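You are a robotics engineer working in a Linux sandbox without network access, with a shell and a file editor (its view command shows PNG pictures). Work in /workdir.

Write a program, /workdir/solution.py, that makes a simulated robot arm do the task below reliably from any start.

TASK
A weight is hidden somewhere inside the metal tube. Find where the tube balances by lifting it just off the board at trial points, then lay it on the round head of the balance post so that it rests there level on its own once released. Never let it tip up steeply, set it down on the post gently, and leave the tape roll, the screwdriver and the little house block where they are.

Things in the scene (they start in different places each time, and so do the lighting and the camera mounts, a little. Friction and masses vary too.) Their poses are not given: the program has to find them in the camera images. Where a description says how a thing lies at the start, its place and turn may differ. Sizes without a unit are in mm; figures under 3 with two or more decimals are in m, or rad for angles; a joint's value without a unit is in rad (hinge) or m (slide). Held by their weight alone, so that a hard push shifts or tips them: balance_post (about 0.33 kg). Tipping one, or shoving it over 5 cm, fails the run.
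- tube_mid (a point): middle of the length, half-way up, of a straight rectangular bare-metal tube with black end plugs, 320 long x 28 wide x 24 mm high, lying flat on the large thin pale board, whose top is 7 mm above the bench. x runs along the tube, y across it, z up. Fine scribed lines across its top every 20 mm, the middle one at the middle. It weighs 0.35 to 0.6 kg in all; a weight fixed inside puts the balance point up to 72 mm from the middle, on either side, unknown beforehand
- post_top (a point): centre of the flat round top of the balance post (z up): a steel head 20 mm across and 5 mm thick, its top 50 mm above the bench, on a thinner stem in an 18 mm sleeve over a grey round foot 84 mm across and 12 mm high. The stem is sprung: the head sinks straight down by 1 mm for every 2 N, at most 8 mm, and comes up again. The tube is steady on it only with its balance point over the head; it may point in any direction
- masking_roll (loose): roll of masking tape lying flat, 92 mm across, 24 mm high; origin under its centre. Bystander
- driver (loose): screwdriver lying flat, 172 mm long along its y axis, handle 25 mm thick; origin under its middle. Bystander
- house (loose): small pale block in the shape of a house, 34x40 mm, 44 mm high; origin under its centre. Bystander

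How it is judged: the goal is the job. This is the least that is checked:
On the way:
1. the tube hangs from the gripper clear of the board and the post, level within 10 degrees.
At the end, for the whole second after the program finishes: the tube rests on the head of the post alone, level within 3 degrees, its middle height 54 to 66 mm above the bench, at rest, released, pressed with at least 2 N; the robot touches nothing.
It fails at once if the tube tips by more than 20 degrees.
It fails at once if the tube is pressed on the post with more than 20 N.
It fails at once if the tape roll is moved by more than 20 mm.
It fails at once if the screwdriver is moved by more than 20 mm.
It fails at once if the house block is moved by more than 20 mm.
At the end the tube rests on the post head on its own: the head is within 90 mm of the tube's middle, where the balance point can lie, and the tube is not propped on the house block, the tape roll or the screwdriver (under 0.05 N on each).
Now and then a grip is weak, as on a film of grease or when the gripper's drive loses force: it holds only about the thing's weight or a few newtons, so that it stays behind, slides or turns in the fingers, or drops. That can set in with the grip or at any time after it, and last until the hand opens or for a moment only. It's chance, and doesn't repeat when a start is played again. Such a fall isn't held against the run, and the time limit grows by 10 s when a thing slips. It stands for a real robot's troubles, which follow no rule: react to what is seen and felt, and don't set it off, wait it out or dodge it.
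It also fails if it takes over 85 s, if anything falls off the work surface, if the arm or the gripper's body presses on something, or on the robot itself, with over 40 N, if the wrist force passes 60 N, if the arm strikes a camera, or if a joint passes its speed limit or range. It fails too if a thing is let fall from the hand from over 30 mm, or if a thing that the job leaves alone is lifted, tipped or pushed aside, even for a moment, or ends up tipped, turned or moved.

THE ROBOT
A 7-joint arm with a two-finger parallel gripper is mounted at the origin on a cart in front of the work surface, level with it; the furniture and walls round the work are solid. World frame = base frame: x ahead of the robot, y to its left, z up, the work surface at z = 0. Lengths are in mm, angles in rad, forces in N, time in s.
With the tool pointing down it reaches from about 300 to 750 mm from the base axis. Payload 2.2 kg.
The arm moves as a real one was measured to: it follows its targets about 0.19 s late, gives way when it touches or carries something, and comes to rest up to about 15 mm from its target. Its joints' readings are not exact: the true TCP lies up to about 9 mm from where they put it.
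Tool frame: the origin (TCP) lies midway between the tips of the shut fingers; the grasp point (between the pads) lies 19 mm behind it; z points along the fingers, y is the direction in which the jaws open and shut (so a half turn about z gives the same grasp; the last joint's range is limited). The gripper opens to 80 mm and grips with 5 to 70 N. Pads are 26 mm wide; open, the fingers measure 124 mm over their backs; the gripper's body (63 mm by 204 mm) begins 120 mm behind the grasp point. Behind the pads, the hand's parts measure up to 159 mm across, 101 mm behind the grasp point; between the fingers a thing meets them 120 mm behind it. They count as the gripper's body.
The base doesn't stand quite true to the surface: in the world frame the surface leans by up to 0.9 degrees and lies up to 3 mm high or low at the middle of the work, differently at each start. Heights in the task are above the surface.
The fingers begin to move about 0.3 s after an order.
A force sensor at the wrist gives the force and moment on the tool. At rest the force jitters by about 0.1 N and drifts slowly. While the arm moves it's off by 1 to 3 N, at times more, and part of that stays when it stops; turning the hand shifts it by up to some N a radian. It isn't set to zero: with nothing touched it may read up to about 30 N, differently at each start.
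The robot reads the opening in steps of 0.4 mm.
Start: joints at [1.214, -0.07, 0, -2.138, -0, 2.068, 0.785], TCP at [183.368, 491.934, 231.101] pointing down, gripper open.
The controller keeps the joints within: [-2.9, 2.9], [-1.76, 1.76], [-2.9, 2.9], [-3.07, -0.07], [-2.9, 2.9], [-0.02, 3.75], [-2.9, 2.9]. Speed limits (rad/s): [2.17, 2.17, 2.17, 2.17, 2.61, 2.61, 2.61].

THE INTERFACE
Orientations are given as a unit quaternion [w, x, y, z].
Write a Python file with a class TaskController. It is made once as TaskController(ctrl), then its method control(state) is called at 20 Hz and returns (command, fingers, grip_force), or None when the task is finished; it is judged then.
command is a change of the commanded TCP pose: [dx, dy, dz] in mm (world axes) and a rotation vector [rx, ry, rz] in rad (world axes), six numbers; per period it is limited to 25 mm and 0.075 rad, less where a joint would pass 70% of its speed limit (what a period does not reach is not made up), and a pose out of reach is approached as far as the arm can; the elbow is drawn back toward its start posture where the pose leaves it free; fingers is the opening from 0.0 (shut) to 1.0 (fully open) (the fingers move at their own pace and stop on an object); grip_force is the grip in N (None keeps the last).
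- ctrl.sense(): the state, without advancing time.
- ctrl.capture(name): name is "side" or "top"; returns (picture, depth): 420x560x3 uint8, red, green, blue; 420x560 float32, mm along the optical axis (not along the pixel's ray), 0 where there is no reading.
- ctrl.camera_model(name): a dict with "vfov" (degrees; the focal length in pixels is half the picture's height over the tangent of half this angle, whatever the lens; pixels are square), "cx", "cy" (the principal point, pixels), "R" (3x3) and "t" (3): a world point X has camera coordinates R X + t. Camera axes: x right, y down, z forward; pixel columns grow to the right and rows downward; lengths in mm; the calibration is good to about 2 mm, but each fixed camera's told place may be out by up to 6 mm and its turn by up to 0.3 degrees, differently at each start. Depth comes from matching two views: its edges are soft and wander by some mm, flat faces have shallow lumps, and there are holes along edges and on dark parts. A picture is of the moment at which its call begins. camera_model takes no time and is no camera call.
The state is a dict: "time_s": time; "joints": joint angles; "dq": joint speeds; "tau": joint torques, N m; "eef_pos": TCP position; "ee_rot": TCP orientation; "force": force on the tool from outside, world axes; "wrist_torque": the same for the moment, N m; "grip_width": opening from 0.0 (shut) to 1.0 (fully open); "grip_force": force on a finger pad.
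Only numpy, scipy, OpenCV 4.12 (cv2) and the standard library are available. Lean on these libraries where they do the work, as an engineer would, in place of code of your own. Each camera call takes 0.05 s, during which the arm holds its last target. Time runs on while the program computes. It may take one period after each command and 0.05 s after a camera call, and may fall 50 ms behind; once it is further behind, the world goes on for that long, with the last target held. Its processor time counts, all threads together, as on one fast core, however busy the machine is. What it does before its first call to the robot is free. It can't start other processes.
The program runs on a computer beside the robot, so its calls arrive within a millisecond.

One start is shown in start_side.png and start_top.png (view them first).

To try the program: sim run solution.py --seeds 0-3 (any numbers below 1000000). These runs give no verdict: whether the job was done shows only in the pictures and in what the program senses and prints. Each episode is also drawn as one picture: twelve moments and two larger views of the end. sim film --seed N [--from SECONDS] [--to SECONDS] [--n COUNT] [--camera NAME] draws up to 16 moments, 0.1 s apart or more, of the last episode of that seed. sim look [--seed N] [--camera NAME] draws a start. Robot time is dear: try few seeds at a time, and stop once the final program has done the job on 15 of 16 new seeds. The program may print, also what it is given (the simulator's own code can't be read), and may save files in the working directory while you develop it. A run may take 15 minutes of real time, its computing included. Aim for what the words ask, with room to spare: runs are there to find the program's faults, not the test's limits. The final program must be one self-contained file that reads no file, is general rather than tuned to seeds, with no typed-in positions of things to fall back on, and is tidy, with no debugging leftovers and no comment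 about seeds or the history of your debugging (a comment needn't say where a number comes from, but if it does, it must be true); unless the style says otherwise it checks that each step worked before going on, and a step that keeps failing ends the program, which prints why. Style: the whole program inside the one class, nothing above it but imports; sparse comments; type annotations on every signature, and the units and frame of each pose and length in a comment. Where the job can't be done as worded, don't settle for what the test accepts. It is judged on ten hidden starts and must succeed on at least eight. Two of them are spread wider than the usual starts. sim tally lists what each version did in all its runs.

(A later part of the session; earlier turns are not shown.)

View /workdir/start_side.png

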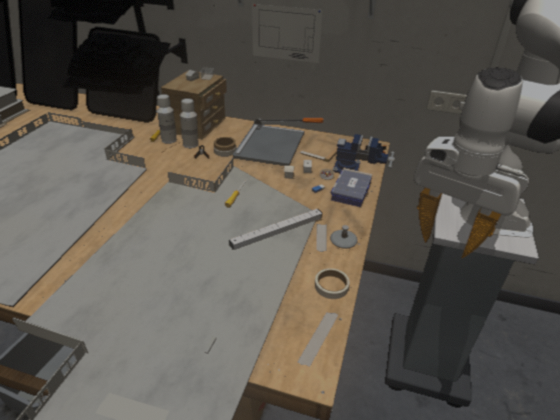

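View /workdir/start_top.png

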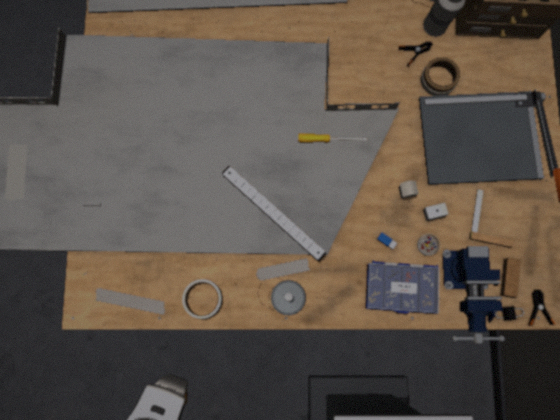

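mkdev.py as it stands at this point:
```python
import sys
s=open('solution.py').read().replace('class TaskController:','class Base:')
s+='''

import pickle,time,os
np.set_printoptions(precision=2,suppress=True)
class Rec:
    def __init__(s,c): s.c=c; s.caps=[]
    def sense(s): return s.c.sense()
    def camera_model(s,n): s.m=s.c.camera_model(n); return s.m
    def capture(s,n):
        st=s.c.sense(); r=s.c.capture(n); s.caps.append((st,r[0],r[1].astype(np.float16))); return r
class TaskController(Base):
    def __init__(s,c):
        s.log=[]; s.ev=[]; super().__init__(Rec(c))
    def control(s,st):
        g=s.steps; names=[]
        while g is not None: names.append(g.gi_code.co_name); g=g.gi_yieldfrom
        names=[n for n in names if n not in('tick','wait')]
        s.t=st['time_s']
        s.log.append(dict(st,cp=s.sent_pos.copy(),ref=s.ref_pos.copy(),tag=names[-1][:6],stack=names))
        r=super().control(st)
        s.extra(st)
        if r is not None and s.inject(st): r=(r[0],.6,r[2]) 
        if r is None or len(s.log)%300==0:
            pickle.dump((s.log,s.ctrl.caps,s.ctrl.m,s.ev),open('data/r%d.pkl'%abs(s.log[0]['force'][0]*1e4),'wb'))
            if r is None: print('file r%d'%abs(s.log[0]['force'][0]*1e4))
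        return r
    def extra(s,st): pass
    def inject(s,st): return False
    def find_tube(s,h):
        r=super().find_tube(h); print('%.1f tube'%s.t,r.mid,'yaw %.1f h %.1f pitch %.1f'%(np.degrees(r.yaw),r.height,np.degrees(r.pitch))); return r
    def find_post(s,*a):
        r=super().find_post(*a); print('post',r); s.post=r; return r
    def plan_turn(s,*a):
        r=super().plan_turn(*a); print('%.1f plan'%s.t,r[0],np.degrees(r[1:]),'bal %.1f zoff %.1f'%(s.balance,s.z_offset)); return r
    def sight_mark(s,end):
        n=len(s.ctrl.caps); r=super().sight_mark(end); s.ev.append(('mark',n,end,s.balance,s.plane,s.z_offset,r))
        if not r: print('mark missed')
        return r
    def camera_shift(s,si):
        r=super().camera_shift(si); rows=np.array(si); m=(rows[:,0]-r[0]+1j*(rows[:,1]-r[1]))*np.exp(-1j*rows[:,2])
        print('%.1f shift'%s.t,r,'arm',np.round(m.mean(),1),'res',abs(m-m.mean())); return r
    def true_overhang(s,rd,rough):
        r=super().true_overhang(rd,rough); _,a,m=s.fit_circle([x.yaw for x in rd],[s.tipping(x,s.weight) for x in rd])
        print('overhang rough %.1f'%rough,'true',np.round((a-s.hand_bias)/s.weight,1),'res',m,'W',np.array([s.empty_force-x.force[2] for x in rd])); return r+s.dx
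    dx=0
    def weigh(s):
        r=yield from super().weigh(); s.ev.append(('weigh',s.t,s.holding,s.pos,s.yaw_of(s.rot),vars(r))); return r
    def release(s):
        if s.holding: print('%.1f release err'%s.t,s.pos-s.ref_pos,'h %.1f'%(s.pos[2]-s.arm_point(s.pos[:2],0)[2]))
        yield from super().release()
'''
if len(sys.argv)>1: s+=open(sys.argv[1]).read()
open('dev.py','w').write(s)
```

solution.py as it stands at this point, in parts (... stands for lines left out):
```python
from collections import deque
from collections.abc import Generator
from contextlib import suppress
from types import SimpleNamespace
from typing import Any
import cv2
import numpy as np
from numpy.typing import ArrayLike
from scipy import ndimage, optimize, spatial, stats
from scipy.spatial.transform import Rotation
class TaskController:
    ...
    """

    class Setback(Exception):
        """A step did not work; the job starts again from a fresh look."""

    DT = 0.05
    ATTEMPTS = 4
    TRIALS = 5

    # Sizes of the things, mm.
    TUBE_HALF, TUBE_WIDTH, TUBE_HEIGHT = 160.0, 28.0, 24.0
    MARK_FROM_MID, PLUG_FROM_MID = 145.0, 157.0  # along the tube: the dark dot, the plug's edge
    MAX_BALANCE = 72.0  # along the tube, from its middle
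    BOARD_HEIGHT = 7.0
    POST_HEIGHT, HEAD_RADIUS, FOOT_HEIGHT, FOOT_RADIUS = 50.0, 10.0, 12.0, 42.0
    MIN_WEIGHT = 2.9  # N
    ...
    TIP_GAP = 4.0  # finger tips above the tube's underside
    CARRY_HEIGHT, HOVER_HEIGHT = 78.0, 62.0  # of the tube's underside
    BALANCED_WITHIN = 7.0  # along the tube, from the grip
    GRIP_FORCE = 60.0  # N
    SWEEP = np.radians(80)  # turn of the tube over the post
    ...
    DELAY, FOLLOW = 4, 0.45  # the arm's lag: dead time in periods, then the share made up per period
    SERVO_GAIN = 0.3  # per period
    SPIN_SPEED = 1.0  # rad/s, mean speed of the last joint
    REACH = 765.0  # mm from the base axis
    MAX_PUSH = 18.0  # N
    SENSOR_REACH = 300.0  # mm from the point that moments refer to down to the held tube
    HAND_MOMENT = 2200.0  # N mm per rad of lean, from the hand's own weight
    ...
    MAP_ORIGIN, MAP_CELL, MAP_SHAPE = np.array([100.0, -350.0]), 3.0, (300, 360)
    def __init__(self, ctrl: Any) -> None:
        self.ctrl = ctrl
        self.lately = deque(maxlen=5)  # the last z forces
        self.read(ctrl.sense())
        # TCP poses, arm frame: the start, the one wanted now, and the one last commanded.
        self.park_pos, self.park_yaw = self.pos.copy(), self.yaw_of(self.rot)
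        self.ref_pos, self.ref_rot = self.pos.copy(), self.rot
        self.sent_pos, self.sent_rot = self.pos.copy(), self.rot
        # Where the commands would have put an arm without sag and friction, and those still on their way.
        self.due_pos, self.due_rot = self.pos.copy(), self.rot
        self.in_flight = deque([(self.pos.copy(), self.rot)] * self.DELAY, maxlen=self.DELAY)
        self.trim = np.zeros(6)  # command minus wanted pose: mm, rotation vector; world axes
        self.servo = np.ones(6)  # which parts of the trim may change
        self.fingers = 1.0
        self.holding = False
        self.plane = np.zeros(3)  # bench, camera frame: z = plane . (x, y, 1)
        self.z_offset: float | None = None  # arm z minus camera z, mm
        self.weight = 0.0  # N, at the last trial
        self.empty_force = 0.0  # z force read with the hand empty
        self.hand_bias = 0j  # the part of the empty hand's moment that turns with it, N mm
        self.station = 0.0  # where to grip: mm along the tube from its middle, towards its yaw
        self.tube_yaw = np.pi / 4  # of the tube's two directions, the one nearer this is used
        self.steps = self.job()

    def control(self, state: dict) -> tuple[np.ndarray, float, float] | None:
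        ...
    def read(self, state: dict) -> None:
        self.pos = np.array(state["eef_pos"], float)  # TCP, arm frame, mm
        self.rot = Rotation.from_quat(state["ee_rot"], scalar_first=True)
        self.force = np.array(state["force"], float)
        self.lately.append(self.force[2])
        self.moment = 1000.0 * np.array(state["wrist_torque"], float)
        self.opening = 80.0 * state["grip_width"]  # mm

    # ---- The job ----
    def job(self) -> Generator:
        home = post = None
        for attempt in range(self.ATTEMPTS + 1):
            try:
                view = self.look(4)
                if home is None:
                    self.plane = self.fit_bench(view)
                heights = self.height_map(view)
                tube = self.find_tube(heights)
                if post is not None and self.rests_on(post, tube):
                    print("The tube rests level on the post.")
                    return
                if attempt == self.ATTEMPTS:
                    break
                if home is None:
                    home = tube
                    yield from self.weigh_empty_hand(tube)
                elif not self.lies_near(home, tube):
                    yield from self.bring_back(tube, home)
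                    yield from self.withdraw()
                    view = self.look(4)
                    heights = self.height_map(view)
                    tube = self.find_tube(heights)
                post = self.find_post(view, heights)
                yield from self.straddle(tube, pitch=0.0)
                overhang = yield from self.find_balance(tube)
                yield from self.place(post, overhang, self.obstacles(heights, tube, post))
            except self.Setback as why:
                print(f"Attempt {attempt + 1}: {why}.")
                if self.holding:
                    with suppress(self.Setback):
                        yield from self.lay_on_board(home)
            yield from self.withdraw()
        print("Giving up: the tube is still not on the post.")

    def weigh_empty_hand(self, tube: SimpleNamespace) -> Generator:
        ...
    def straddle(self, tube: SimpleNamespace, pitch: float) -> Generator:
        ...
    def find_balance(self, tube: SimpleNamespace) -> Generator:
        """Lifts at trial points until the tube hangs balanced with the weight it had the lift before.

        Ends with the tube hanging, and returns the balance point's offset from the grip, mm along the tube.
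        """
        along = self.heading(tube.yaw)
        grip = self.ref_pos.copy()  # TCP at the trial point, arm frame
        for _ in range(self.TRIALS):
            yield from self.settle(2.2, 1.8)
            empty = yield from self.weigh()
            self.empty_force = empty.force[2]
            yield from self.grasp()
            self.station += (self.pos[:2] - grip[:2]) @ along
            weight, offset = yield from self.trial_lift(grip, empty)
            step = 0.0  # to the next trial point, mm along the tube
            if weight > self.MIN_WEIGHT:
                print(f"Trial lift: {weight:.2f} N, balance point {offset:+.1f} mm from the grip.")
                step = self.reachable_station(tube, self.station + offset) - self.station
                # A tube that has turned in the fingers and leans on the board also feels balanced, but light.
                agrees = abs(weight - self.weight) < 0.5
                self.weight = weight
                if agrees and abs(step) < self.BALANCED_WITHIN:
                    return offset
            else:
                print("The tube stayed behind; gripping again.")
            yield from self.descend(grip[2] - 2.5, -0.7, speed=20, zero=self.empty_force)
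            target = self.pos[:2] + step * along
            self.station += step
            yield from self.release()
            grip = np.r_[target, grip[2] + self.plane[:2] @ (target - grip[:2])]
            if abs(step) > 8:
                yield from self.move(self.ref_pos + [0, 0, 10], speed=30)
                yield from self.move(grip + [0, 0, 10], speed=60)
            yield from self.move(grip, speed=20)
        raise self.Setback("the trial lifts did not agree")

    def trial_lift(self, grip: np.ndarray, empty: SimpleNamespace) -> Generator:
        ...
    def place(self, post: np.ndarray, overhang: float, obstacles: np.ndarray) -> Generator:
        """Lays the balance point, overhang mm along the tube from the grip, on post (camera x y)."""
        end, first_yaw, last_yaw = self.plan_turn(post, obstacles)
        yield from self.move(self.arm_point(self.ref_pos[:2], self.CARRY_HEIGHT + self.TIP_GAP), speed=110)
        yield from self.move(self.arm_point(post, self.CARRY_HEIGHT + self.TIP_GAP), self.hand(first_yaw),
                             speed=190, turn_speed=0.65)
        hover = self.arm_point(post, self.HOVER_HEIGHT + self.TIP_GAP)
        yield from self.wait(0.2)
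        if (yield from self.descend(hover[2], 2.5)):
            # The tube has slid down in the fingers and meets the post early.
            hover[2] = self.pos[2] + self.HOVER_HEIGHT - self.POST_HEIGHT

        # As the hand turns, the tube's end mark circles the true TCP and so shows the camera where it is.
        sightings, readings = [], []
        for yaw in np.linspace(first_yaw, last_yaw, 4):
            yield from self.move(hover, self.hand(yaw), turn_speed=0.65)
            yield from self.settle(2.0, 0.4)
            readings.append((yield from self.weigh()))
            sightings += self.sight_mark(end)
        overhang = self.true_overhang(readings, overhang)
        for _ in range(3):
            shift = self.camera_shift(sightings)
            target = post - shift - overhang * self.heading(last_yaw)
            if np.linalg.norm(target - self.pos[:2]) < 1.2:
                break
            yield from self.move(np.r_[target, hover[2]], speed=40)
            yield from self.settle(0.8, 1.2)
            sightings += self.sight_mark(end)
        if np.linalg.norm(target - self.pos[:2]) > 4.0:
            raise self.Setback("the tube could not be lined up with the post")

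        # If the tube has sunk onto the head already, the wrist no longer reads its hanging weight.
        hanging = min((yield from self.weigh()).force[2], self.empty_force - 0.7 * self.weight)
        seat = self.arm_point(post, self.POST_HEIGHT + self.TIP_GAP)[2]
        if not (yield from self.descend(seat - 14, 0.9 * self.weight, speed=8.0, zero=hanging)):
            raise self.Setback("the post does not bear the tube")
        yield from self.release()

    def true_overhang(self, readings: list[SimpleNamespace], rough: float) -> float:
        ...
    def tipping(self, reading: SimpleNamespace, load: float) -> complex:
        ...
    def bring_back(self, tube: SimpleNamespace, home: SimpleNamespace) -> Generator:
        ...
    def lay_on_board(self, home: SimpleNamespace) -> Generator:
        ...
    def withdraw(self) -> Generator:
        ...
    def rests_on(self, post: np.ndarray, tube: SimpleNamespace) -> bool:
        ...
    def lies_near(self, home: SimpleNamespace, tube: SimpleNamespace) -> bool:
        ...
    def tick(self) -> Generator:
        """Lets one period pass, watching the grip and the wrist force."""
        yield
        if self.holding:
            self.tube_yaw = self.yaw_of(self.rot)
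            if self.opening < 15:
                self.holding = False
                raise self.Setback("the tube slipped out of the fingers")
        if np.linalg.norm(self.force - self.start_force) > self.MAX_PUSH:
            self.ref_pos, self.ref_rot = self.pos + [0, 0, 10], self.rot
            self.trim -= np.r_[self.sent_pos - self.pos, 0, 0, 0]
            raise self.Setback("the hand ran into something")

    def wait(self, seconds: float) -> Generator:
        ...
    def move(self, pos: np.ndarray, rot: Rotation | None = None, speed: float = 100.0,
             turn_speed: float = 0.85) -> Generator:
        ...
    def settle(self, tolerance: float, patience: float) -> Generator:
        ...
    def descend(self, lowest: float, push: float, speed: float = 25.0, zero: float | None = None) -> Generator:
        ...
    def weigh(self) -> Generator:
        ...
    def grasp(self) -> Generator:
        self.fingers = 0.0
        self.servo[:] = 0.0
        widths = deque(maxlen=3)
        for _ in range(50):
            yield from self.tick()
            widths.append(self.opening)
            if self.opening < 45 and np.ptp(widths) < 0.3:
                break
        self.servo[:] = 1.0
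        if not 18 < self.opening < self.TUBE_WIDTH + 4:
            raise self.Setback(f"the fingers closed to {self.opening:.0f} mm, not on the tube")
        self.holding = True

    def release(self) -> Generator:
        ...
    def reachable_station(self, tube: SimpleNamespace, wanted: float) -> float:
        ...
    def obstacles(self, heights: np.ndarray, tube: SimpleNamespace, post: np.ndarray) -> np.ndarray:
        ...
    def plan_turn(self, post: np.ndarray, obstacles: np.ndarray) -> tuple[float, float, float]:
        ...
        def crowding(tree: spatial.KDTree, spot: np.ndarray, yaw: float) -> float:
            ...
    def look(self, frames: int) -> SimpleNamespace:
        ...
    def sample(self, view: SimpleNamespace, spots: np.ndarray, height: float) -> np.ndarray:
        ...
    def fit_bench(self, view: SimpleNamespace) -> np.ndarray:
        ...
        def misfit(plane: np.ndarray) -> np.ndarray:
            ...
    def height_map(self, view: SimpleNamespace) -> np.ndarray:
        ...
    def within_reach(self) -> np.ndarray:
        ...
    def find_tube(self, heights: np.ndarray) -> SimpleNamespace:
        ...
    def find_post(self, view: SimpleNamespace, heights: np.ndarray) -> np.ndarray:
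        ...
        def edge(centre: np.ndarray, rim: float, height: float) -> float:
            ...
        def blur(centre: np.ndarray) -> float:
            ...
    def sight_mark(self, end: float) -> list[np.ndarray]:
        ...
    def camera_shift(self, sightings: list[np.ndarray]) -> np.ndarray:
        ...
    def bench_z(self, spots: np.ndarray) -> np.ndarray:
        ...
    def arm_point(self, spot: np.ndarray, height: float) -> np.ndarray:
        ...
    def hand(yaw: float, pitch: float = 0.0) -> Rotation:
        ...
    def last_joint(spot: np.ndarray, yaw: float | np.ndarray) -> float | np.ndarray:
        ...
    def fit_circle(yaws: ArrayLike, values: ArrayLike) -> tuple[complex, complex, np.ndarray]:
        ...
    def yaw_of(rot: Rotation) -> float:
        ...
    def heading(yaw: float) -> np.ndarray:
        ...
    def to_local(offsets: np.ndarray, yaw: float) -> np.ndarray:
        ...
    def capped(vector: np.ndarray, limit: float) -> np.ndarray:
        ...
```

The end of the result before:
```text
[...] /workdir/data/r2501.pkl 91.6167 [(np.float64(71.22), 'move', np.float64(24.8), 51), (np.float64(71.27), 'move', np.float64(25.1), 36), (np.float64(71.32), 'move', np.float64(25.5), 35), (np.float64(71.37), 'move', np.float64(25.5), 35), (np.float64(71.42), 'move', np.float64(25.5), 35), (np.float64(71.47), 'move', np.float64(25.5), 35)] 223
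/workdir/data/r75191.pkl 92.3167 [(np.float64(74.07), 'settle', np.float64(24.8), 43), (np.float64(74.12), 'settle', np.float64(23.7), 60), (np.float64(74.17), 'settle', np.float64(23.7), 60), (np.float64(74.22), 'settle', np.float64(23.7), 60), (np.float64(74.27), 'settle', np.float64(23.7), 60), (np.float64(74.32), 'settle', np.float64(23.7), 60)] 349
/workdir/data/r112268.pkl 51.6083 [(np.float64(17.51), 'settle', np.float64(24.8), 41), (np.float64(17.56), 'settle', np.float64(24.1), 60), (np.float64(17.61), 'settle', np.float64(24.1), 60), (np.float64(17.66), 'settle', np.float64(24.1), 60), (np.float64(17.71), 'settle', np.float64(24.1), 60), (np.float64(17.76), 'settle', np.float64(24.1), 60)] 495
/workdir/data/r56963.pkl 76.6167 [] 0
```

```bash
cd /workdir; cat > sl.py <<'E'
import pickle,sys,numpy as np
for a in sys.argv[1:]:
    f,t0,t1=a.split(':');log=pickle.load(open('data/r%s.pkl'%f,'rb'))[0];print(f)
    for l in log:
        if float(t0)<=l['time_s']<=float(t1):print('%.2f %s w %.1f g %.1f Fz %.1f z %.1f'%(l['time_s'],l['tag'],l['grip_width']*80,l['grip_force'],l['force'][2]-log[0]['force'][2],l['eef_pos'][2]),np.round(1000*(l['wrist_torque']-log[0]['wrist_torque'])))
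E
python3 sl.py 22023:15.3:16.1 74036:19.3:19.8 67665:54.7:55.3 2501:70.8:73.6 75191:73.8:74.4 112268:17.3:17.8 47512:64.2:64.8
```

```text
22023
15.34 grasp w 25.5 g 60.0 Fz -0.1 z 12.7 [ 44.  61. -74.]
15.39 move w 25.5 g 60.0 Fz -0.0 z 12.7 [ 47.  51. -62.]
15.44 move w 25.5 g 60.0 Fz -0.9 z 12.8 [  9. 114. -69.]
15.49 move w 25.5 g 60.0 Fz -4.3 z 12.9 [ 37. -29. -45.]
15.54 move w 25.5 g 60.0 Fz -4.6 z 12.9 [ 70. -44. -49.]
15.59 move w 25.1 g 45.8 Fz -4.5 z 13.1 [  5. -19. -54.]
15.64 move w 25.1 g 42.5 Fz -4.3 z 13.7 [-17. -34. -58.]
15.69 move w 25.1 g 42.1 Fz -4.3 z 14.6 [-62.  -8. -59.]
15.74 move w 24.8 g 42.1 Fz -4.3 z 16.0 [-73.  18. -52.]
15.79 move w 24.1 g 60.0 Fz -5.6 z 17.5 [ 53.  64. -50.]
15.84 move w 24.1 g 60.0 Fz -5.5 z 18.9 [-17.  55. -48.]
15.89 trial_ w 24.1 g 60.0 Fz -5.6 z 20.3 [ 23.  73. -46.]
15.94 trial_ w 24.1 g 60.0 Fz -5.2 z 21.7 [  6.  51. -53.]
15.99 trial_ w 24.1 g 60.0 Fz -5.2 z 23.0 [ 22.  62. -52.]
16.04 trial_ w 24.1 g 60.0 Fz -5.3 z 24.1 [  0.  50. -50.]
16.09 trial_ w 24.1 g 60.0 Fz -5.2 z 25.0 [ 23.  58. -53.]
74036
19.30 settle w 25.5 g 60.0 Fz -4.8 z 28.3 [-75.  25.  12.]
19.35 weigh w 25.5 g 60.0 Fz -5.2 z 28.4 [-85.  27.   8.]
19.40 weigh w 25.5 g 60.0 Fz -5.1 z 28.5 [-81.  30.  12.]
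19.45 weigh w 25.5 g 60.0 Fz -4.8 z 28.6 [-69.  33.   5.]
19.50 weigh w 24.8 g 49.4 Fz -4.7 z 28.6 [-60.  51. -11.]
19.55 weigh w 25.1 g 42.1 Fz -4.1 z 28.7 [-93.  55.   9.]
19.60 weigh w 24.4 g 60.0 Fz -5.1 z 28.7 [-60. 101.  -0.]
19.65 weigh w 24.4 g 60.0 Fz -4.6 z 28.7 [-65.  11.  -3.]
19.70 weigh w 24.4 g 60.0 Fz -4.8 z 28.7 [-67.   8.   8.]
19.75 weigh w 24.4 g 60.0 Fz -4.8 z 28.7 [-85.  53.  11.]
19.80 weigh w 24.4 g 60.0 Fz -4.5 z 28.7 [-69.  41.   9.]
67665
54.72 descen w 25.5 g 59.9 Fz -3.8 z 13.4 [ 169. -324.   72.]
54.77 descen w 25.5 g 59.9 Fz -3.5 z 12.8 [ 132. -235.  100.]
54.82 descen w 25.5 g 59.9 Fz -3.2 z 12.8 [ 108. -217.   91.]
54.87 descen w 25.1 g 41.4 Fz -1.6 z 12.9 [-96.  30.  88.]
54.92 descen w 25.1 g 37.4 Fz -2.8 z 13.1 [-20. -68.  85.]
54.97 descen w 25.1 g 37.0 Fz -2.9 z 13.1 [-22. -68.  81.]
55.02 descen w 25.1 g 36.9 Fz -2.2 z 13.1 [-46. -21.  83.]
55.07 descen w 25.1 g 36.9 Fz -1.9 z 13.1 [-55.   2.  84.]
55.12 descen w 25.1 g 36.9 Fz -1.9 z 13.1 [-72.  13.  72.]
55.17 descen w 25.1 g 36.9 Fz -1.4 z 13.1 [-78.  40.  85.]
55.22 descen w 25.1 g 36.9 Fz -1.1 z 13.1 [-97.  62.  81.]
55.27 descen w 25.1 g 36.9 Fz -0.6 z 13.1 [-104.   78.   79.]
2501
70.82 grasp w 49.5 g 0.3 Fz -0.6 z 14.5 [-36. -94.   1.]
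70.87 grasp w 44.6 g 0.3 Fz -0.7 z 14.5 [-37. -59.  -7.]
70.92 grasp w 39.8 g 0.3 Fz -0.9 z 14.5 [ -50. -107.    7.]
70.97 grasp w 34.5 g 0.4 Fz -0.9 z 14.5 [ -84. -108.   -6.]
71.02 grasp w 29.6 g 0.4 Fz -0.8 z 14.5 [ -72. -110.   -5.]
71.07 grasp w 25.5 g 59.1 Fz -1.7 z 14.5 [   3. -111. -103.]
71.12 grasp w 25.5 g 59.2 Fz -2.0 z 14.5 [-64. -12.  -6.]
71.17 grasp w 25.5 g 59.2 Fz -1.5 z 14.5 [-113.  -27.  -11.]
71.22 move w 24.8 g 50.7 Fz -1.0 z 14.5 [10. 13. 39.]
71.27 move w 25.1 g 36.1 Fz -0.1 z 14.5 [-78. -31.  30.]
71.32 move w 25.5 g 34.7 Fz -0.4 z 14.6 [-101.   25.   31.]
71.37 move w 25.5 g 34.5 Fz -1.0 z 14.6 [-106.   55.   23.]
71.42 move w 25.5 g 34.5 Fz -2.1 z 14.6 [-57.   6.  22.]
71.47 move w 25.5 g 34.5 Fz -2.5 z 14.7 [-26.  24.  16.]
71.52 move w 25.5 g 34.5 Fz -3.0 z 14.9 [-13.  41.   2.]
71.57 move w 25.1 g 34.5 Fz -3.2 z 15.3 [-35.  58.   3.]
71.62 trial_ w 25.1 g 34.5 Fz -3.0 z 16.0 [-47.  97. -12.]
71.67 trial_ w 25.1 g 34.5 Fz -3.2 z 16.9 [-27. 117.  -5.]
71.72 trial_ w 25.1 g 34.5 Fz -3.2 z 18.0 [-16. 134. -12.]
71.77 trial_ w 24.8 g 34.5 Fz -3.3 z 19.1 [-11. 137.  -9.]
71.82 trial_ w 24.8 g 34.5 Fz -3.3 z 20.3 [ -3. 131. -14.]
71.87 trial_ w 24.8 g 34.5 Fz -3.1 z 21.5 [ -4. 141. -16.]
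71.92 trial_ w 24.4 g 34.5 Fz -3.0 z 22.4 [ 20. 121.  -2.]
71.97 trial_ w 24.4 g 34.5 Fz -2.9 z 23.2 [ 60. 137.  -9.]
72.02 trial_ w 24.1 g 34.5 Fz -3.1 z 23.8 [ 94. 121.  -1.]
72.07 trial_ w 24.1 g 34.5 Fz -3.1 z 24.3 [113.  99.  13.]
72.12 trial_ w 24.1 g 34.5 Fz -2.9 z 24.7 [125.  74.   1.]
72.17 trial_ w 23.7 g 34.5 Fz -2.8 z 25.1 [139.  62.   3.]
72.22 trial_ w 23.7 g 34.5 Fz -3.0 z 25.5 [146.  52.  -6.]
72.27 trial_ w 23.7 g 34.5 Fz -3.1 z 25.9 [144.  42.  -7.]
72.32 settle w 23.4 g 34.5 Fz -2.9 z 26.2 [151.  47. -16.]
72.37 settle w 23.4 g 34.5 Fz -2.8 z 26.4 [143.  38.  -5.]
72.42 settle w 23.4 g 34.5 Fz -2.9 z 26.6 [144.  25.  -3.]
72.47 settle w 23.4 g 34.5 Fz -3.0 z 26.7 [142.  31.  -3.]
72.52 settle w 23.4 g 34.5 Fz -3.0 z 26.8 [141.  17.  -3.]
72.57 settle w 23.0 g 34.5 Fz -2.9 z 26.8 [145.  15.   2.]
72.62 settle w 23.0 g 34.5 Fz -3.0 z 26.8 [136.   7. -20.]
72.67 settle w 23.0 g 34.5 Fz -3.0 z 26.8 [142.  -3.  -8.]
72.72 settle w 23.0 g 34.5 Fz -3.0 z 26.8 [139. -11. -16.]
72.77 settle w 23.0 g 34.5 Fz -3.0 z 26.8 [132. -28. -14.]
72.82 settle w 23.0 g 34.5 Fz -3.0 z 26.8 [132. -29. -15.]
72.87 settle w 23.0 g 34.5 Fz -2.8 z 26.8 [131. -34. -11.]
72.92 settle w 23.0 g 34.5 Fz -2.8 z 26.8 [136. -40.  -6.]
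72.97 settle w 23.0 g 34.5 Fz -2.8 z 26.8 [129. -36.  -5.]
73.02 settle w 23.0 g 34.5 Fz -2.7 z 26.8 [126. -42.  -8.]
73.07 settle w 23.0 g 34.5 Fz -2.7 z 26.8 [126. -46.  -8.]
73.12 settle w 23.0 g 34.5 Fz -2.7 z 26.8 [119. -51. -11.]
73.17 settle w 23.0 g 34.5 Fz -2.6 z 26.8 [120. -54.  -8.]
73.22 settle w 23.0 g 34.5 Fz -2.6 z 26.8 [109. -54. -11.]
73.27 settle w 23.0 g 34.5 Fz -2.6 z 26.8 [109. -63.  -6.]
73.32 settle w 23.0 g 34.5 Fz -2.6 z 26.8 [114. -62.  -2.]
73.37 settle w 23.0 g 34.5 Fz -2.5 z 26.8 [103. -65.  -4.]
73.42 settle w 23.0 g 34.5 Fz -2.7 z 26.8 [ 97. -73.   2.]
73.47 settle w 23.0 g 34.5 Fz -2.5 z 26.8 [ 99. -76.   1.]
73.52 settle w 23.0 g 34.5 Fz -2.5 z 26.8 [100. -79.  -1.]
73.57 settle w 23.0 g 34.5 Fz -2.5 z 26.8 [ 90. -87.  -6.]
75191
73.82 trial_ w 25.5 g 59.6 Fz -5.5 z 23.8 [-104.    7.   79.]
73.87 trial_ w 25.5 g 59.6 Fz -5.5 z 24.5 [-117.   15.   79.]
73.92 trial_ w 25.5 g 59.6 Fz -5.5 z 24.9 [-123.    8.   72.]
73.97 settle w 25.5 g 59.6 Fz -5.5 z 25.2 [-111.   11.   76.]
74.02 settle w 25.5 g 59.6 Fz -5.8 z 25.3 [-109.   -4.   72.]
74.07 settle w 24.8 g 43.1 Fz -4.6 z 25.5 [-125.   27.   28.]
74.12 settle w 23.7 g 60.0 Fz -5.8 z 25.5 [-162.   65.   80.]
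74.17 settle w 23.7 g 60.0 Fz -5.8 z 25.5 [-109.  -17.   87.]
74.22 settle w 23.7 g 60.0 Fz -5.6 z 25.5 [-103.  -11.   87.]
74.27 settle w 23.7 g 60.0 Fz -5.7 z 25.5 [-102.  -12.   84.]
74.32 settle w 23.7 g 60.0 Fz -5.8 z 25.5 [-95.  -9.  83.]
74.37 settle w 23.7 g 60.0 Fz -5.8 z 25.5 [-98. -14.  78.]
112268
17.31 settle w 25.5 g 59.4 Fz -3.8 z 27.6 [130. -82.  28.]
17.36 settle w 25.5 g 59.4 Fz -3.8 z 27.7 [127. -84.  32.]
17.41 settle w 25.5 g 59.4 Fz -3.9 z 27.7 [129. -85.  34.]
17.46 settle w 25.5 g 59.4 Fz -4.1 z 27.7 [122. -76.  24.]
17.51 settle w 24.8 g 40.8 Fz -2.7 z 27.8 [-14.  39.  16.]
17.56 settle w 24.1 g 60.0 Fz -3.8 z 27.9 [ 88. -51.  39.]
17.61 settle w 24.1 g 60.0 Fz -4.0 z 27.9 [126. -74.  28.]
17.66 settle w 24.1 g 60.0 Fz -3.9 z 27.9 [114. -88.  30.]
17.71 settle w 24.1 g 60.0 Fz -4.0 z 27.8 [118. -80.  34.]
17.76 settle w 24.1 g 60.0 Fz -3.8 z 27.9 [117. -76.  18.]
47512
64.23 grasp w 39.8 g 0.2 Fz -0.4 z 16.6 [-195.  156. -337.]
64.28 grasp w 34.5 g 0.3 Fz -0.7 z 16.6 [-205.  114. -348.]
64.33 grasp w 29.6 g 0.4 Fz -0.6 z 16.6 [-238.  106. -347.]
64.38 grasp w 25.5 g 60.0 Fz -0.3 z 16.6 [-101.  270. -217.]
64.43 grasp w 25.5 g 59.9 Fz -0.7 z 16.6 [-258.  110. -347.]
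64.48 grasp w 25.5 g 59.9 Fz -0.9 z 16.6 [-180.  158. -319.]
64.53 move w 25.5 g 59.9 Fz -0.8 z 16.6 [-193.  152. -320.]
64.58 move w 24.4 g 60.0 Fz -0.5 z 16.6 [-257.  172. -336.]
64.63 move w 24.4 g 60.0 Fz -0.3 z 16.6 [-275.  159. -333.]
64.68 move w 24.4 g 60.0 Fz -0.9 z 16.6 [-299.  207. -323.]
64.73 move w 24.4 g 60.0 Fz -1.7 z 16.7 [-262.  188. -351.]
64.78 move w 24.4 g 60.0 Fz -2.8 z 16.8 [-202.  174. -353.]
```

```bash
cd /workdir; python3 - <<'E'
exec(open('ed.py').read())
rep("""            self.ref_pos, self.ref_rot = self.pos + [0, 0, 10], self.rot
            self.trim -= np.r_[self.sent_pos - self.pos, 0, 0, 0]
""","""            self.ref_pos, self.ref_rot = self.pos + [0, 0, 10], self.rot
            self.trim[:3] = 0.0
            yield from range(12)
""")
rep("        self.park_pos, self.park_yaw =","        self.park_pos, self.park_yaw =")
rep("        # TCP poses, arm frame","        self.start_force = self.force\n        # TCP poses, arm frame")
rep("""state["grip_width"]  # mm\n""","""state["grip_width"]  # mm\n        self.squeeze = state["grip_force"]\n""")
rep("        self.holding = False\n        self.plane","        self.holding = False\n        self.gripped_opening = 0.0  # mm, when the fingers last closed\n        self.plane")
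rep("        self.holding = True\n","""        self.holding, self.gripped_opening = True, self.opening

    def grip_is_weak(self) -> bool:
        return self.squeeze < 0.8 * self.GRIP_FORCE

    def has_slid(self) -> bool:
        \"\"\"The fingers are softer towards their tips, so they close further as the tube slides down.\"\"\"
        return self.opening < self.gripped_opening - 0.9
""")
rep("""            try:
                view = self.look(4)
                if home is None:""","""            try:
                if home is not None:
                    yield from self.withdraw()
                view = self.look(4)
                if home is None:""")
rep("""            yield from self.withdraw()
        print("Giving""","""        print("Giving""")
rep("            if weight > self.MIN_WEIGHT:","            if weight > self.MIN_WEIGHT and not self.grip_is_weak():")
rep("if agrees and abs(step) < self.BALANCED_WITHIN:","if agrees and abs(step) < self.BALANCED_WITHIN and not self.has_slid():")
rep("The tube stayed behind; gripping again.","The grip did not hold; gripping again.")
rep("self.TIP_GAP), speed=110)\n","self.TIP_GAP), speed=90)\n        if self.grip_is_weak():\n            raise self.Setback(\"the grip is giving way\")\n")
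rep("TRIALS = 5","TRIALS = 6")
save()
s=open('mkdev.py').read()
s=s.replace("    def extra(s,st): pass","""    wk=False
    def extra(s,st):
        w=s.holding and (s.grip_is_weak() or s.has_slid())
        if w and not s.wk: print('%.1f SLIP felt in'%s.t,s.log[-1]['stack'])
        s.wk=w""")
open('mkdev.py','w').write(s)
E
python3 mkdev.py; sim run dev.py --seeds 8-10
```

```text
seed 8: stopped at 25.68 s: the program stopped with an error, or used up its computing time (25.68 s, 0.23 s of it while the program computed)
  peaks (forces smoothed over 0.04 s; joint_speed as a share of its limit): {'wrist_N': 4.7, 'joint_speed': 0.63}
  printed:
    Traceback (most recent call last):
      File "/workdir/dev.py", line 713, in control
        r=super().control(st)
      File "/workdir/dev.py", line 85, in control
        next(self.steps)
        ~~~~^^^^^^^^^^^^
      File "/workdir/dev.py", line 142, in job
        yield from self.place(post, overhang, self.obstacles(heights, tube, post))
      File "/workdir/dev.py", line 239, in place
        end, first_yaw, last_yaw = self.plan_turn(post, obstacles)
                                   ~~~~~~~~~~~~~~^^^^^^^^^^^^^^^^^
      File "/workdir/dev.py", line 731, in plan_turn
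        r=super().plan_turn(*a); print('%.1f plan'%s.t,r[0],np.degrees(r[1:]),'bal %.1f zoff %.1f'%(s.balance,s.z_offset)); return r
                                                                                                    ^^^^^^^^^
    AttributeError: 'TaskController' object has no attribute 'balance'
    0.0 tube [641.47 279.19] yaw 58.1 h 31.1 pitch 0.7
    post [443.67 201.09]
    Trial lift: 4.43 N, balance point +14.1 mm from the grip.
    19.9 release err [-1.7  -0.64  0.  ] h 10.9
    Trial lift: 4.59 N, balance point +0.5 mm from the grip.
seed 9: stopped at 28.00 s: the program stopped with an error, or used up its computing time (28.0 s, 0.25 s of it while the program computed)
  peaks (forces smoothed over 0.04 s; joint_speed as a share of its limit): {'wrist_N': 5.63, 'joint_speed': 0.63}
  printed:
    Traceback (most recent call last):
      File "/workdir/dev.py", line 713, in control
        r=super().control(st)
      File "/workdir/dev.py", line 85, in control
        next(self.steps)
        ~~~~^^^^^^^^^^^^
      File "/workdir/dev.py", line 142, in job
        yield from self.place(post, overhang, self.obstacles(heights, tube, post))
      File "/workdir/dev.py", line 239, in place
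        end, first_yaw, last_yaw = self.plan_turn(post, obstacles)
                                   ~~~~~~~~~~~~~~^^^^^^^^^^^^^^^^^
      File "/workdir/dev.py", line 731, in plan_turn
        r=super().plan_turn(*a); print('%.1f plan'%s.t,r[0],np.degrees(r[1:]),'bal %.1f zoff %.1f'%(s.balance,s.z_offset)); return r
                                                                                                    ^^^^^^^^^
    AttributeError: 'TaskController' object has no attribute 'balance'
    0.0 tube [615.41 305.09] yaw 55.0 h 29.8 pitch 0.2
    post [433.38 175.53]
    Trial lift: 5.28 N, balance point -61.2 mm from the grip.
    20.6 release err [-0.75 -1.22  0.  ] h 10.8
    Trial lift: 5.24 N, balance point -0.1 mm from the grip.
seed 10: stopped at 26.19 s: the program stopped with an error, or used up its computing time (26.19 s, 0.24 s of it while the program computed)
  peaks (forces smoothed over 0.04 s; joint_speed as a share of its limit): {'wrist_N': 5.16, 'joint_speed': 0.62}
  printed:
    Traceback (most recent call last):
      File "/workdir/dev.py", line 713, in control
        r=super().control(st)
      File "/workdir/dev.py", line 85, in control
        next(self.steps)
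        ~~~~^^^^^^^^^^^^
      File "/workdir/dev.py", line 142, in job
        yield from self.place(post, overhang, self.obstacles(heights, tube, post))
      File "/workdir/dev.py", line 239, in place
        end, first_yaw, last_yaw = self.plan_turn(post, obstacles)
                                   ~~~~~~~~~~~~~~^^^^^^^^^^^^^^^^^
      File "/workdir/dev.py", line 731, in plan_turn
        r=super().plan_turn(*a); print('%.1f plan'%s.t,r[0],np.degrees(r[1:]),'bal %.1f zoff %.1f'%(s.balance,s.z_offset)); return r
                                                                                                    ^^^^^^^^^
    AttributeError: 'TaskController' object has no attribute 'balance'
    0.0 tube [605.62 322.67] yaw 50.5 h 32.3 pitch -0.8
    post [452.38 198.14]
    Trial lift: 4.94 N, balance point +46.5 mm from the grip.
    20.0 release err [-0.77 -0.57  0.  ] h 11.5
    Trial lift: 5.06 N, balance point +0.6 mm from the grip.
seed 8 drawn, picture: /workdir/pics/film_22_8.png
seed 9 drawn, picture: /workdir/pics/film_22_9.png
seed 10 drawn, picture: /workdir/pics/film_22_10.png
3 run
```

```bash
cd /workdir; sed -i 's/s\.balance/s.station/g' mkdev.py; python3 mkdev.py; grep -n "balance\b" dev.py | grep "s\.\|self\.balance" | head -3; sim run dev.py --seeds 8-10
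```

```text
278:        """The balance point's offset from the grip, mm along the tube, from weighings at several yaws.
seed 8: ran (48.71 s, 0.51 s of it while the program computed)
  peaks (forces smoothed over 0.04 s; joint_speed as a share of its limit): {'wrist_N': 5.51, 'joint_speed': 0.63}
  printed:
    0.0 tube [641.47 279.19] yaw 58.1 h 31.1 pitch 0.7
    post [443.67 201.09]
    Trial lift: 4.44 N, balance point +14.0 mm from the grip.
    19.9 release err [-1.63 -0.6   0.  ] h 10.9
    Trial lift: 4.64 N, balance point -0.7 mm from the grip.
    25.9 plan 1.0 [ 58.11 -21.89] bal 17.6 zoff 6.2
    overhang rough -0.7 true (-4-1.1j) res [1.09 0.82 1.58 1.36] W [4.6  4.65 4.59 4.54]
    35.5 shift [-5.35 -0.01] arm (126.8-0.4j) res [0.13 0.21 0.09 0.07]
    37.2 shift [-5.17  0.01] arm (126.7-0.3j) res [0.08 0.18 0.16 0.24 0.26]
    38.9 shift [-5.1   0.01] arm (126.6-0.3j) res [0.06 0.17 0.2  0.32 0.19 0.19]
    43.3 release err [0.5  0.24 0.  ] h 49.7
    47.0 tube [441.78 200.79] yaw -21.4 h 68.3 pitch 0.3
    The tube rests level on the post.
    file r2501
seed 9: ran (48.77 s, 0.52 s of it while the program computed)
  peaks (forces smoothed over 0.04 s; joint_speed as a share of its limit): {'wrist_N': 6.33, 'joint_speed': 0.63}
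  printed:
    0.0 tube [615.41 305.09] yaw 55.0 h 29.8 pitch 0.2
    post [433.38 175.53]
    Trial lift: 5.17 N, balance point -62.4 mm from the grip.
    20.5 release err [-0.78 -1.25  0.  ] h 10.8
    Trial lift: 5.32 N, balance point +1.5 mm from the grip.
    28.1 plan 1.0 [ 55. -25.] bal -59.3 zoff 6.7
    overhang rough 1.5 true (-2.3+0.4j) res [2.5  3.01 1.13 1.86] W [5.15 5.3  5.38 5.17]
    37.4 shift [2.37 5.04] arm (199.8-0.6j) res [0.13 0.24 0.11 0.02]
    38.9 shift [2.57 5.06] arm (199.6-0.5j) res [0.19 0.26 0.05 0.2  0.3 ]
    43.3 release err [ 0.49 -0.18  0.  ] h 50.0
    47.0 tube [496.96 143.45] yaw -25.3 h 67.9 pitch -0.4
    The tube rests level on the post.
    file r75191
seed 10: ran (53.98 s, 0.53 s of it while the program computed)
  peaks (forces smoothed over 0.04 s; joint_speed as a share of its limit): {'wrist_N': 6.04, 'joint_speed': 0.62}
  printed:
    0.0 tube [605.62 322.67] yaw 50.5 h 32.3 pitch -0.8
    post [452.38 198.14]
    Trial lift: 4.90 N, balance point +46.8 mm from the grip.
    20.0 release err [-0.77 -0.57  0.  ] h 11.5
    24.0 SLIP felt in ['job', 'find_balance', 'trial_lift', 'move']
    Trial lift: 5.03 N, balance point +0.4 mm from the grip.
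    27.9 release err [-2.02 -0.83  0.  ] h 12.6
    Trial lift: 5.10 N, balance point +0.5 mm from the grip.
    32.7 plan -1.0 [ 90.47 170.47] bal 51.6 zoff 3.4
    overhang rough 0.5 true (-1.7+0.2j) res [0.15 1.57 2.71 1.33] W [4.73 5.11 4.97 5.04]
    42.4 shift [-4.13  4.24] arm (-194.3-1j) res [0.14 0.24 0.09 0.04]
    43.5 shift [-4.13  4.26] arm (-194.3-1j) res [0.14 0.24 0.08 0.02 0.02]
    47.9 release err [ 0.17 -0.25  0.  ] h 49.7
    52.2 tube [506.28 187.96] yaw 171.3 h 69.7 pitch 0.1
    The tube rests level on the post.
    file r47512
seed 8 drawn, picture: /workdir/pics/film_25_8.png
seed 9 drawn, picture: /workdir/pics/film_25_9.png
seed 10 drawn, picture: /workdir/pics/film_25_10.png
3 run
```

```bash
cd /workdir; cat > st3.py <<'E'
import pickle,glob,numpy as np,sys,os
np.set_printoptions(precision=1,suppress=True,linewidth=200)
for f in sys.argv[1:]:
    log,caps,m,ev=pickle.load(open('data/r%s.pkl'%f,'rb'));W=[e for e in ev if e[0]=='weigh'];print(f)
    for e in W:
        r=e[5]
        if not e[2]:e0=r
        w=e0['force'][2]-r['force'][2]
        v=complex(r['moment'][1],-r['moment'][0])-(2200+300*w)*complex(*r['lean'])
        if not e[2]:v0=v
        print('%.0f'%e[1],int(e[2]),'%.0f'%np.degrees(e[4]),np.round(v),r['force'],np.round(np.degrees(r['lean']),2).tolist(),np.round((v-v0)/w*np.exp(-1j*e[4]),1) if e[2] else '')
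E
python3 st3.py 2501 75191 47512; sim run dev.py --seeds 5
```

```text
2501
4 0 158 (-219+203j) [ 3.8  1.7 11.9] [-0.16, 0.31] 
7 0 108 (24+254j) [ 1.7  0.4 12. ] [-0.27, 0.26] 
9 0 58 (223+106j) [-0.6  1.4 12.1] [-0.4, 0.31] 
15 0 58 (216+100j) [-0.6  1.3 11.8] [0.37, 0.17] 
18 1 58 (231+164j) [-0.6  1.3  7.4] [-0.05, -0.03] (14+4.7j)
22 0 58 (220+101j) [-0.8  1.2 12.2] [0.05, 0.08] 
26 1 58 (199+111j) [-0.6  1.3  7.5] [-0.18, -0.06] (-0.7+5j)
30 1 58 (207+96j) [-0.8  1.1  7.6] [0.06, -0.06] (-2.4+1.9j)
32 1 31 (232-32j) [-1.4  2.3  7.5] [0.06, -0.06] (-12.7-25.7j)
34 1 5 (199-158j) [-1.5  3.7  7.6] [-0.01, -0.1] (-9.4-55.8j)
35 1 -22 (113-251j) [-0.8  4.9  7.6] [0.06, -0.06] (7.1-80.7j)
40 1 -22 (114-252j) [-1.   4.9  7.6] [-0.02, -0.04] (7.4-80.9j)
75191
4 0 155 (-66-185j) [ -8.4  -3.3 -11. ] [-0.22, 0.48] 
6 0 105 (-174-166j) [ -7.6  -4.3 -11.1] [-0.29, 0.15] 
9 0 55 (-228-77j) [ -7.8  -5.4 -11. ] [-0.35, 0.29] 
15 0 55 (-234-78j) [ -7.7  -5.7 -11. ] [0.32, 0.16] 
19 1 55 (-436-331j) [ -7.8  -5.5 -16.2] [-0.15, -0.06] (-62.4+3.9j)
25 0 55 (-230-80j) [ -7.8  -5.6 -11. ] [0.24, 0.08] 
28 1 55 (-242-62j) [ -7.7  -5.6 -16.4] [-0.15, -0.07] (1.5+3.9j)
32 1 55 (-234-68j) [ -8.   -5.5 -16.2] [0.02, -0.04] (1.5+2j)
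34 1 28 (-234-8j) [ -8.2  -6.3 -16.3] [0.02, -0.04] (5.7+12.3j)
35 1 2 (-200+47j) [ -8.9  -6.4 -16.4] [0.0, -0.04] (6.1+23.5j)
37 1 -25 (-144+81j) [ -9.6  -6.1 -16.2] [0.03, -0.03] (1.7+35.3j)
40 1 -25 (-144+83j) [ -9.4  -6.  -16.3] [-0.02, -0.04] (1.6+35j)
47512
4 0 151 (-482+332j) [ 5.5 23.7 14.6] [-0.29, 0.59] 
6 0 100 (-387+783j) [ 4.7 24.3 14.3] [-0.28, 0.1] 
9 0 50 (32+1025j) [ 4.8 25.2 14.6] [-0.19, -0.02] 
15 0 50 (33+1013j) [ 4.7 25.3 14.3] [0.32, 0.18] 
18 1 50 (173+1194j) [ 4.7 25.1  9.4] [-0.01, -0.01] (46.8+1.4j)
23 0 50 (28+1021j) [ 4.7 25.1 14.5] [-0.1, -0.01] 
26 1 50 (20+1030j) [ 4.7 25.2  9.5] [-0.12, -0.1] (0.4+2.5j)
30 0 50 (26+1011j) [ 4.8 25.1 14.5] [0.16, 0.05] 
33 1 50 (18+1020j) [ 4.9 25.1  9.4] [0.06, -0.02] (0.5+2.4j)
37 1 90 (-323+864j) [ 4.5 24.3  9.7] [0.08, 0.11] (-30.4+73.9j)
39 1 117 (-460+646j) [ 4.6 24.   9.4] [0.11, 0.03] (-20.1+117.3j)
41 1 144 (-482+394j) [ 5.2 23.6  9.5] [0.03, -0.0] (9.6+160.4j)
42 1 171 (-391+152j) [ 5.7 23.4  9.4] [0.02, -0.01] (53.7+181.4j)
44 1 171 (-393+151j) [ 5.7 23.5  9.5] [0.05, -0.05] (54.4+183.7j)
seed 5: ran (53.4 s, 0.5 s of it while the program computed)
  peaks (forces smoothed over 0.04 s; joint_speed as a share of its limit): {'wrist_N': 5.43, 'joint_speed': 0.63}
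  printed:
    0.0 tube [631.77 294.97] yaw 41.3 h 28.8 pitch 0.1
    post [399.04 218.35]
    Trial lift: 4.45 N, balance point +9.9 mm from the grip.
    17.9 SLIP felt in ['job', 'find_balance', 'descend']
    19.3 release err [-2.07 -1.09  0.  ] h 10.8
    22.6 SLIP felt in ['job', 'find_balance', 'trial_lift', 'move']
    The grip did not hold; gripping again.
    25.3 release err [-0.9  -0.46  0.  ] h 21.6
    Trial lift: 4.48 N, balance point -1.8 mm from the grip.
    32.0 plan 1.0 [ 41.3 -38.7] bal 14.4 zoff 9.8
    overhang rough -1.8 true (4+2.1j) res [7.52 9.38 4.85 5.79] W [4.39 4.44 4.42 4.3 ]
    41.8 shift [-4.9   1.71] arm (131.4+0j) res [0.33 0.42 0.21 0.25]
    43.3 shift [-4.83  1.63] arm (131.3+0.1j) res [0.36 0.43 0.26 0.15 0.15]
    47.7 release err [1.02 0.49 0.  ] h 49.8
    51.6 tube [392.12 222.33] yaw -38.3 h 68.7 pitch 1.5
    The tube rests level on the post.
    file r33825
seed 5 drawn, picture: /workdir/pics/film_26_5.png
1 run
```

```bash
cd /workdir; for d in 7 -7; do echo "    dx=$d" > x2.txt; python3 mkdev.py x2.txt; for s in 5 8; do sim run dev.py --seeds $s | grep -v "shift\|peaks\|release\|post \[" ; done; done
```

```text
seed 5: ran (46.08 s, 0.53 s of it while the program computed)
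  printed:
    0.0 tube [631.77 294.97] yaw 41.3 h 28.8 pitch 0.1
    Trial lift: 4.58 N, balance point +9.3 mm from the grip.
    Trial lift: 4.65 N, balance point +1.3 mm from the grip.
    25.2 plan 1.0 [ 41.3 -38.7] bal 13.6 zoff 9.8
    overhang rough 1.3 true (3+2j) res [ 4.44 10.2   7.97  2.28] W [4.45 4.48 4.47 4.53]
    44.3 tube [390.47 224.21] yaw -38.5 h 69.3 pitch 1.0
    The tube rests level on the post.
    file r33825
seed 5 drawn, picture: /workdir/pics/film_27_5.png
1 run
seed 8: ran (47.03 s, 0.48 s of it while the program computed)
  printed:
    0.0 tube [641.47 279.19] yaw 58.1 h 31.1 pitch 0.7
    Trial lift: 4.40 N, balance point +14.5 mm from the grip.
    Trial lift: 4.58 N, balance point -1.3 mm from the grip.
    25.9 plan 1.0 [ 58.11 -21.89] bal 18.4 zoff 6.2
    overhang rough -1.3 true (-4.2-0.8j) res [1.61 1.8  2.61 1.97] W [4.45 4.57 4.49 4.44]
    45.3 tube [436.9  204.14] yaw -22.3 h 67.8 pitch 0.4
    The tube rests level on the post.
    file r2501
seed 8 drawn, picture: /workdir/pics/film_28_8.png
1 run
seed 5: stopped at 85.00 s: out of time (85.0 s, 0.76 s of it while the program computed)
  printed:
    0.0 tube [631.77 294.97] yaw 41.3 h 28.8 pitch 0.1
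    Trial lift: 4.45 N, balance point +9.9 mm from the grip.
    Trial lift: 4.61 N, balance point +2.0 mm from the grip.
    25.0 plan 1.0 [ 41.3 -38.7] bal 14.2 zoff 9.8
    overhang rough 2.0 true (3.6+2.1j) res [ 5.16 11.42  9.    2.98] W [4.34 4.43 4.44 4.46]
    44.5 tube [462.21 237.89] yaw -57.9 h 26.2 pitch -0.5
    62.5 tube [625.73 298.9 ] yaw 40.8 h 29.1 pitch 0.2
    Trial lift: 4.58 N, balance point -3.0 mm from the grip.
    73.2 plan 1.0 [ 40.8 -39.2] bal 14.6 zoff 9.8
    mark missed
    mark missed
    mark missed
    mark missed
    overhang rough -3.0 true (2.4+3j) res [5.77 5.1  6.17 6.14] W [4.66 4.68 4.47 4.46]
    Attempt 2: the tube's end could not be followed in the picture.
seed 5 drawn, picture: /workdir/pics/film_29_5.png
1 run
seed 8: ran (48.99 s, 0.54 s of it while the program computed)
  printed:
    0.0 tube [641.47 279.19] yaw 58.1 h 31.1 pitch 0.7
    Trial lift: 4.44 N, balance point +14.0 mm from the grip.
    Trial lift: 4.64 N, balance point -0.7 mm from the grip.
    25.9 plan 1.0 [ 58.11 -21.89] bal 17.6 zoff 6.2
    overhang rough -0.7 true (-4-1.1j) res [1.09 0.82 1.58 1.36] W [4.6  4.65 4.59 4.54]
    47.2 tube [449.21 199.44] yaw -22.2 h 68.3 pitch -0.9
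    The tube rests level on the post.
    file r2501
seed 8 drawn, picture: /workdir/pics/film_30_8.png
1 run
```

View /workdir/pics/film_29_5.png

```bash
cd /workdir; python3 st3.py 33825; sim film --seed 5 --from 40 --to 46 --n 12 --camera side
```

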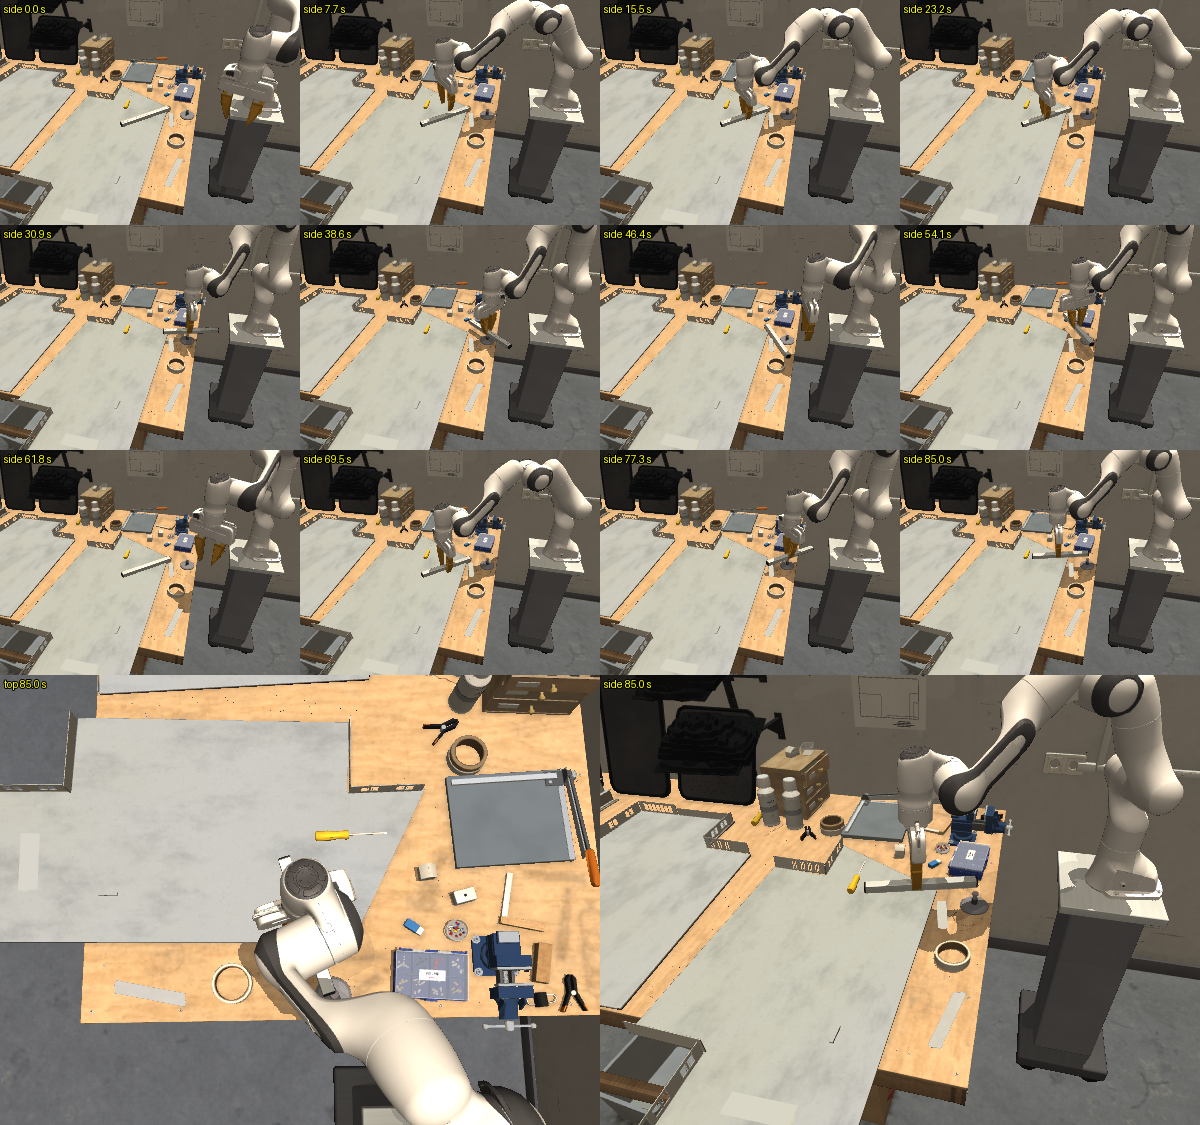

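```text
33825
4 0 142 (-246+1069j) [  2.5 -18.6  -3.5] [-0.23, 0.5] 
6 0 91 (-312+1036j) [  3.1 -17.5  -3.3] [-0.34, 0.3] 
9 0 41 (-356+1065j) [  4.3 -17.   -3.3] [-0.19, 0.42] 
15 0 41 (-350+1080j) [  4.2 -17.2  -3.3] [0.39, 0.19] 
18 1 41 (-317+1109j) [  4.  -17.   -7.7] [-0.1, -0.05] (9.9-0.1j)
22 0 41 (-365+1067j) [  4.3 -17.1  -3.3] [0.14, 0.1] 
25 1 41 (-367+1083j) [  4.3 -17.1  -7.9] [-0.19, -0.08] (2+2.9j)
29 1 41 (-333+1063j) [  4.  -17.1  -7.6] [0.19, 0.06] (5-5.4j)
31 1 15 (-357+1083j) [  4.9 -17.2  -7.7] [0.15, 0.04] (2.7+3.1j)
33 1 -12 (-334+1117j) [  5.1 -17.9  -7.7] [0.14, 0.03] (4.5+12.5j)
35 1 -39 (-328+1131j) [  5.5 -18.3  -7.7] [-0.05, -0.07] (-2.7+16.5j)
37 1 -39 (-327+1125j) [  5.5 -18.2  -7.7] [0.04, -0.02] (-1.6+15.7j)
69 0 41 (-328+1067j) [  3.9 -17.1  -3.2] [0.07, 0.04] 
73 1 41 (-358+1080j) [  4.1 -17.1  -7.7] [-0.07, -0.02] (-3+6.2j)
picture: /workdir/pics/part_0_5.png
```

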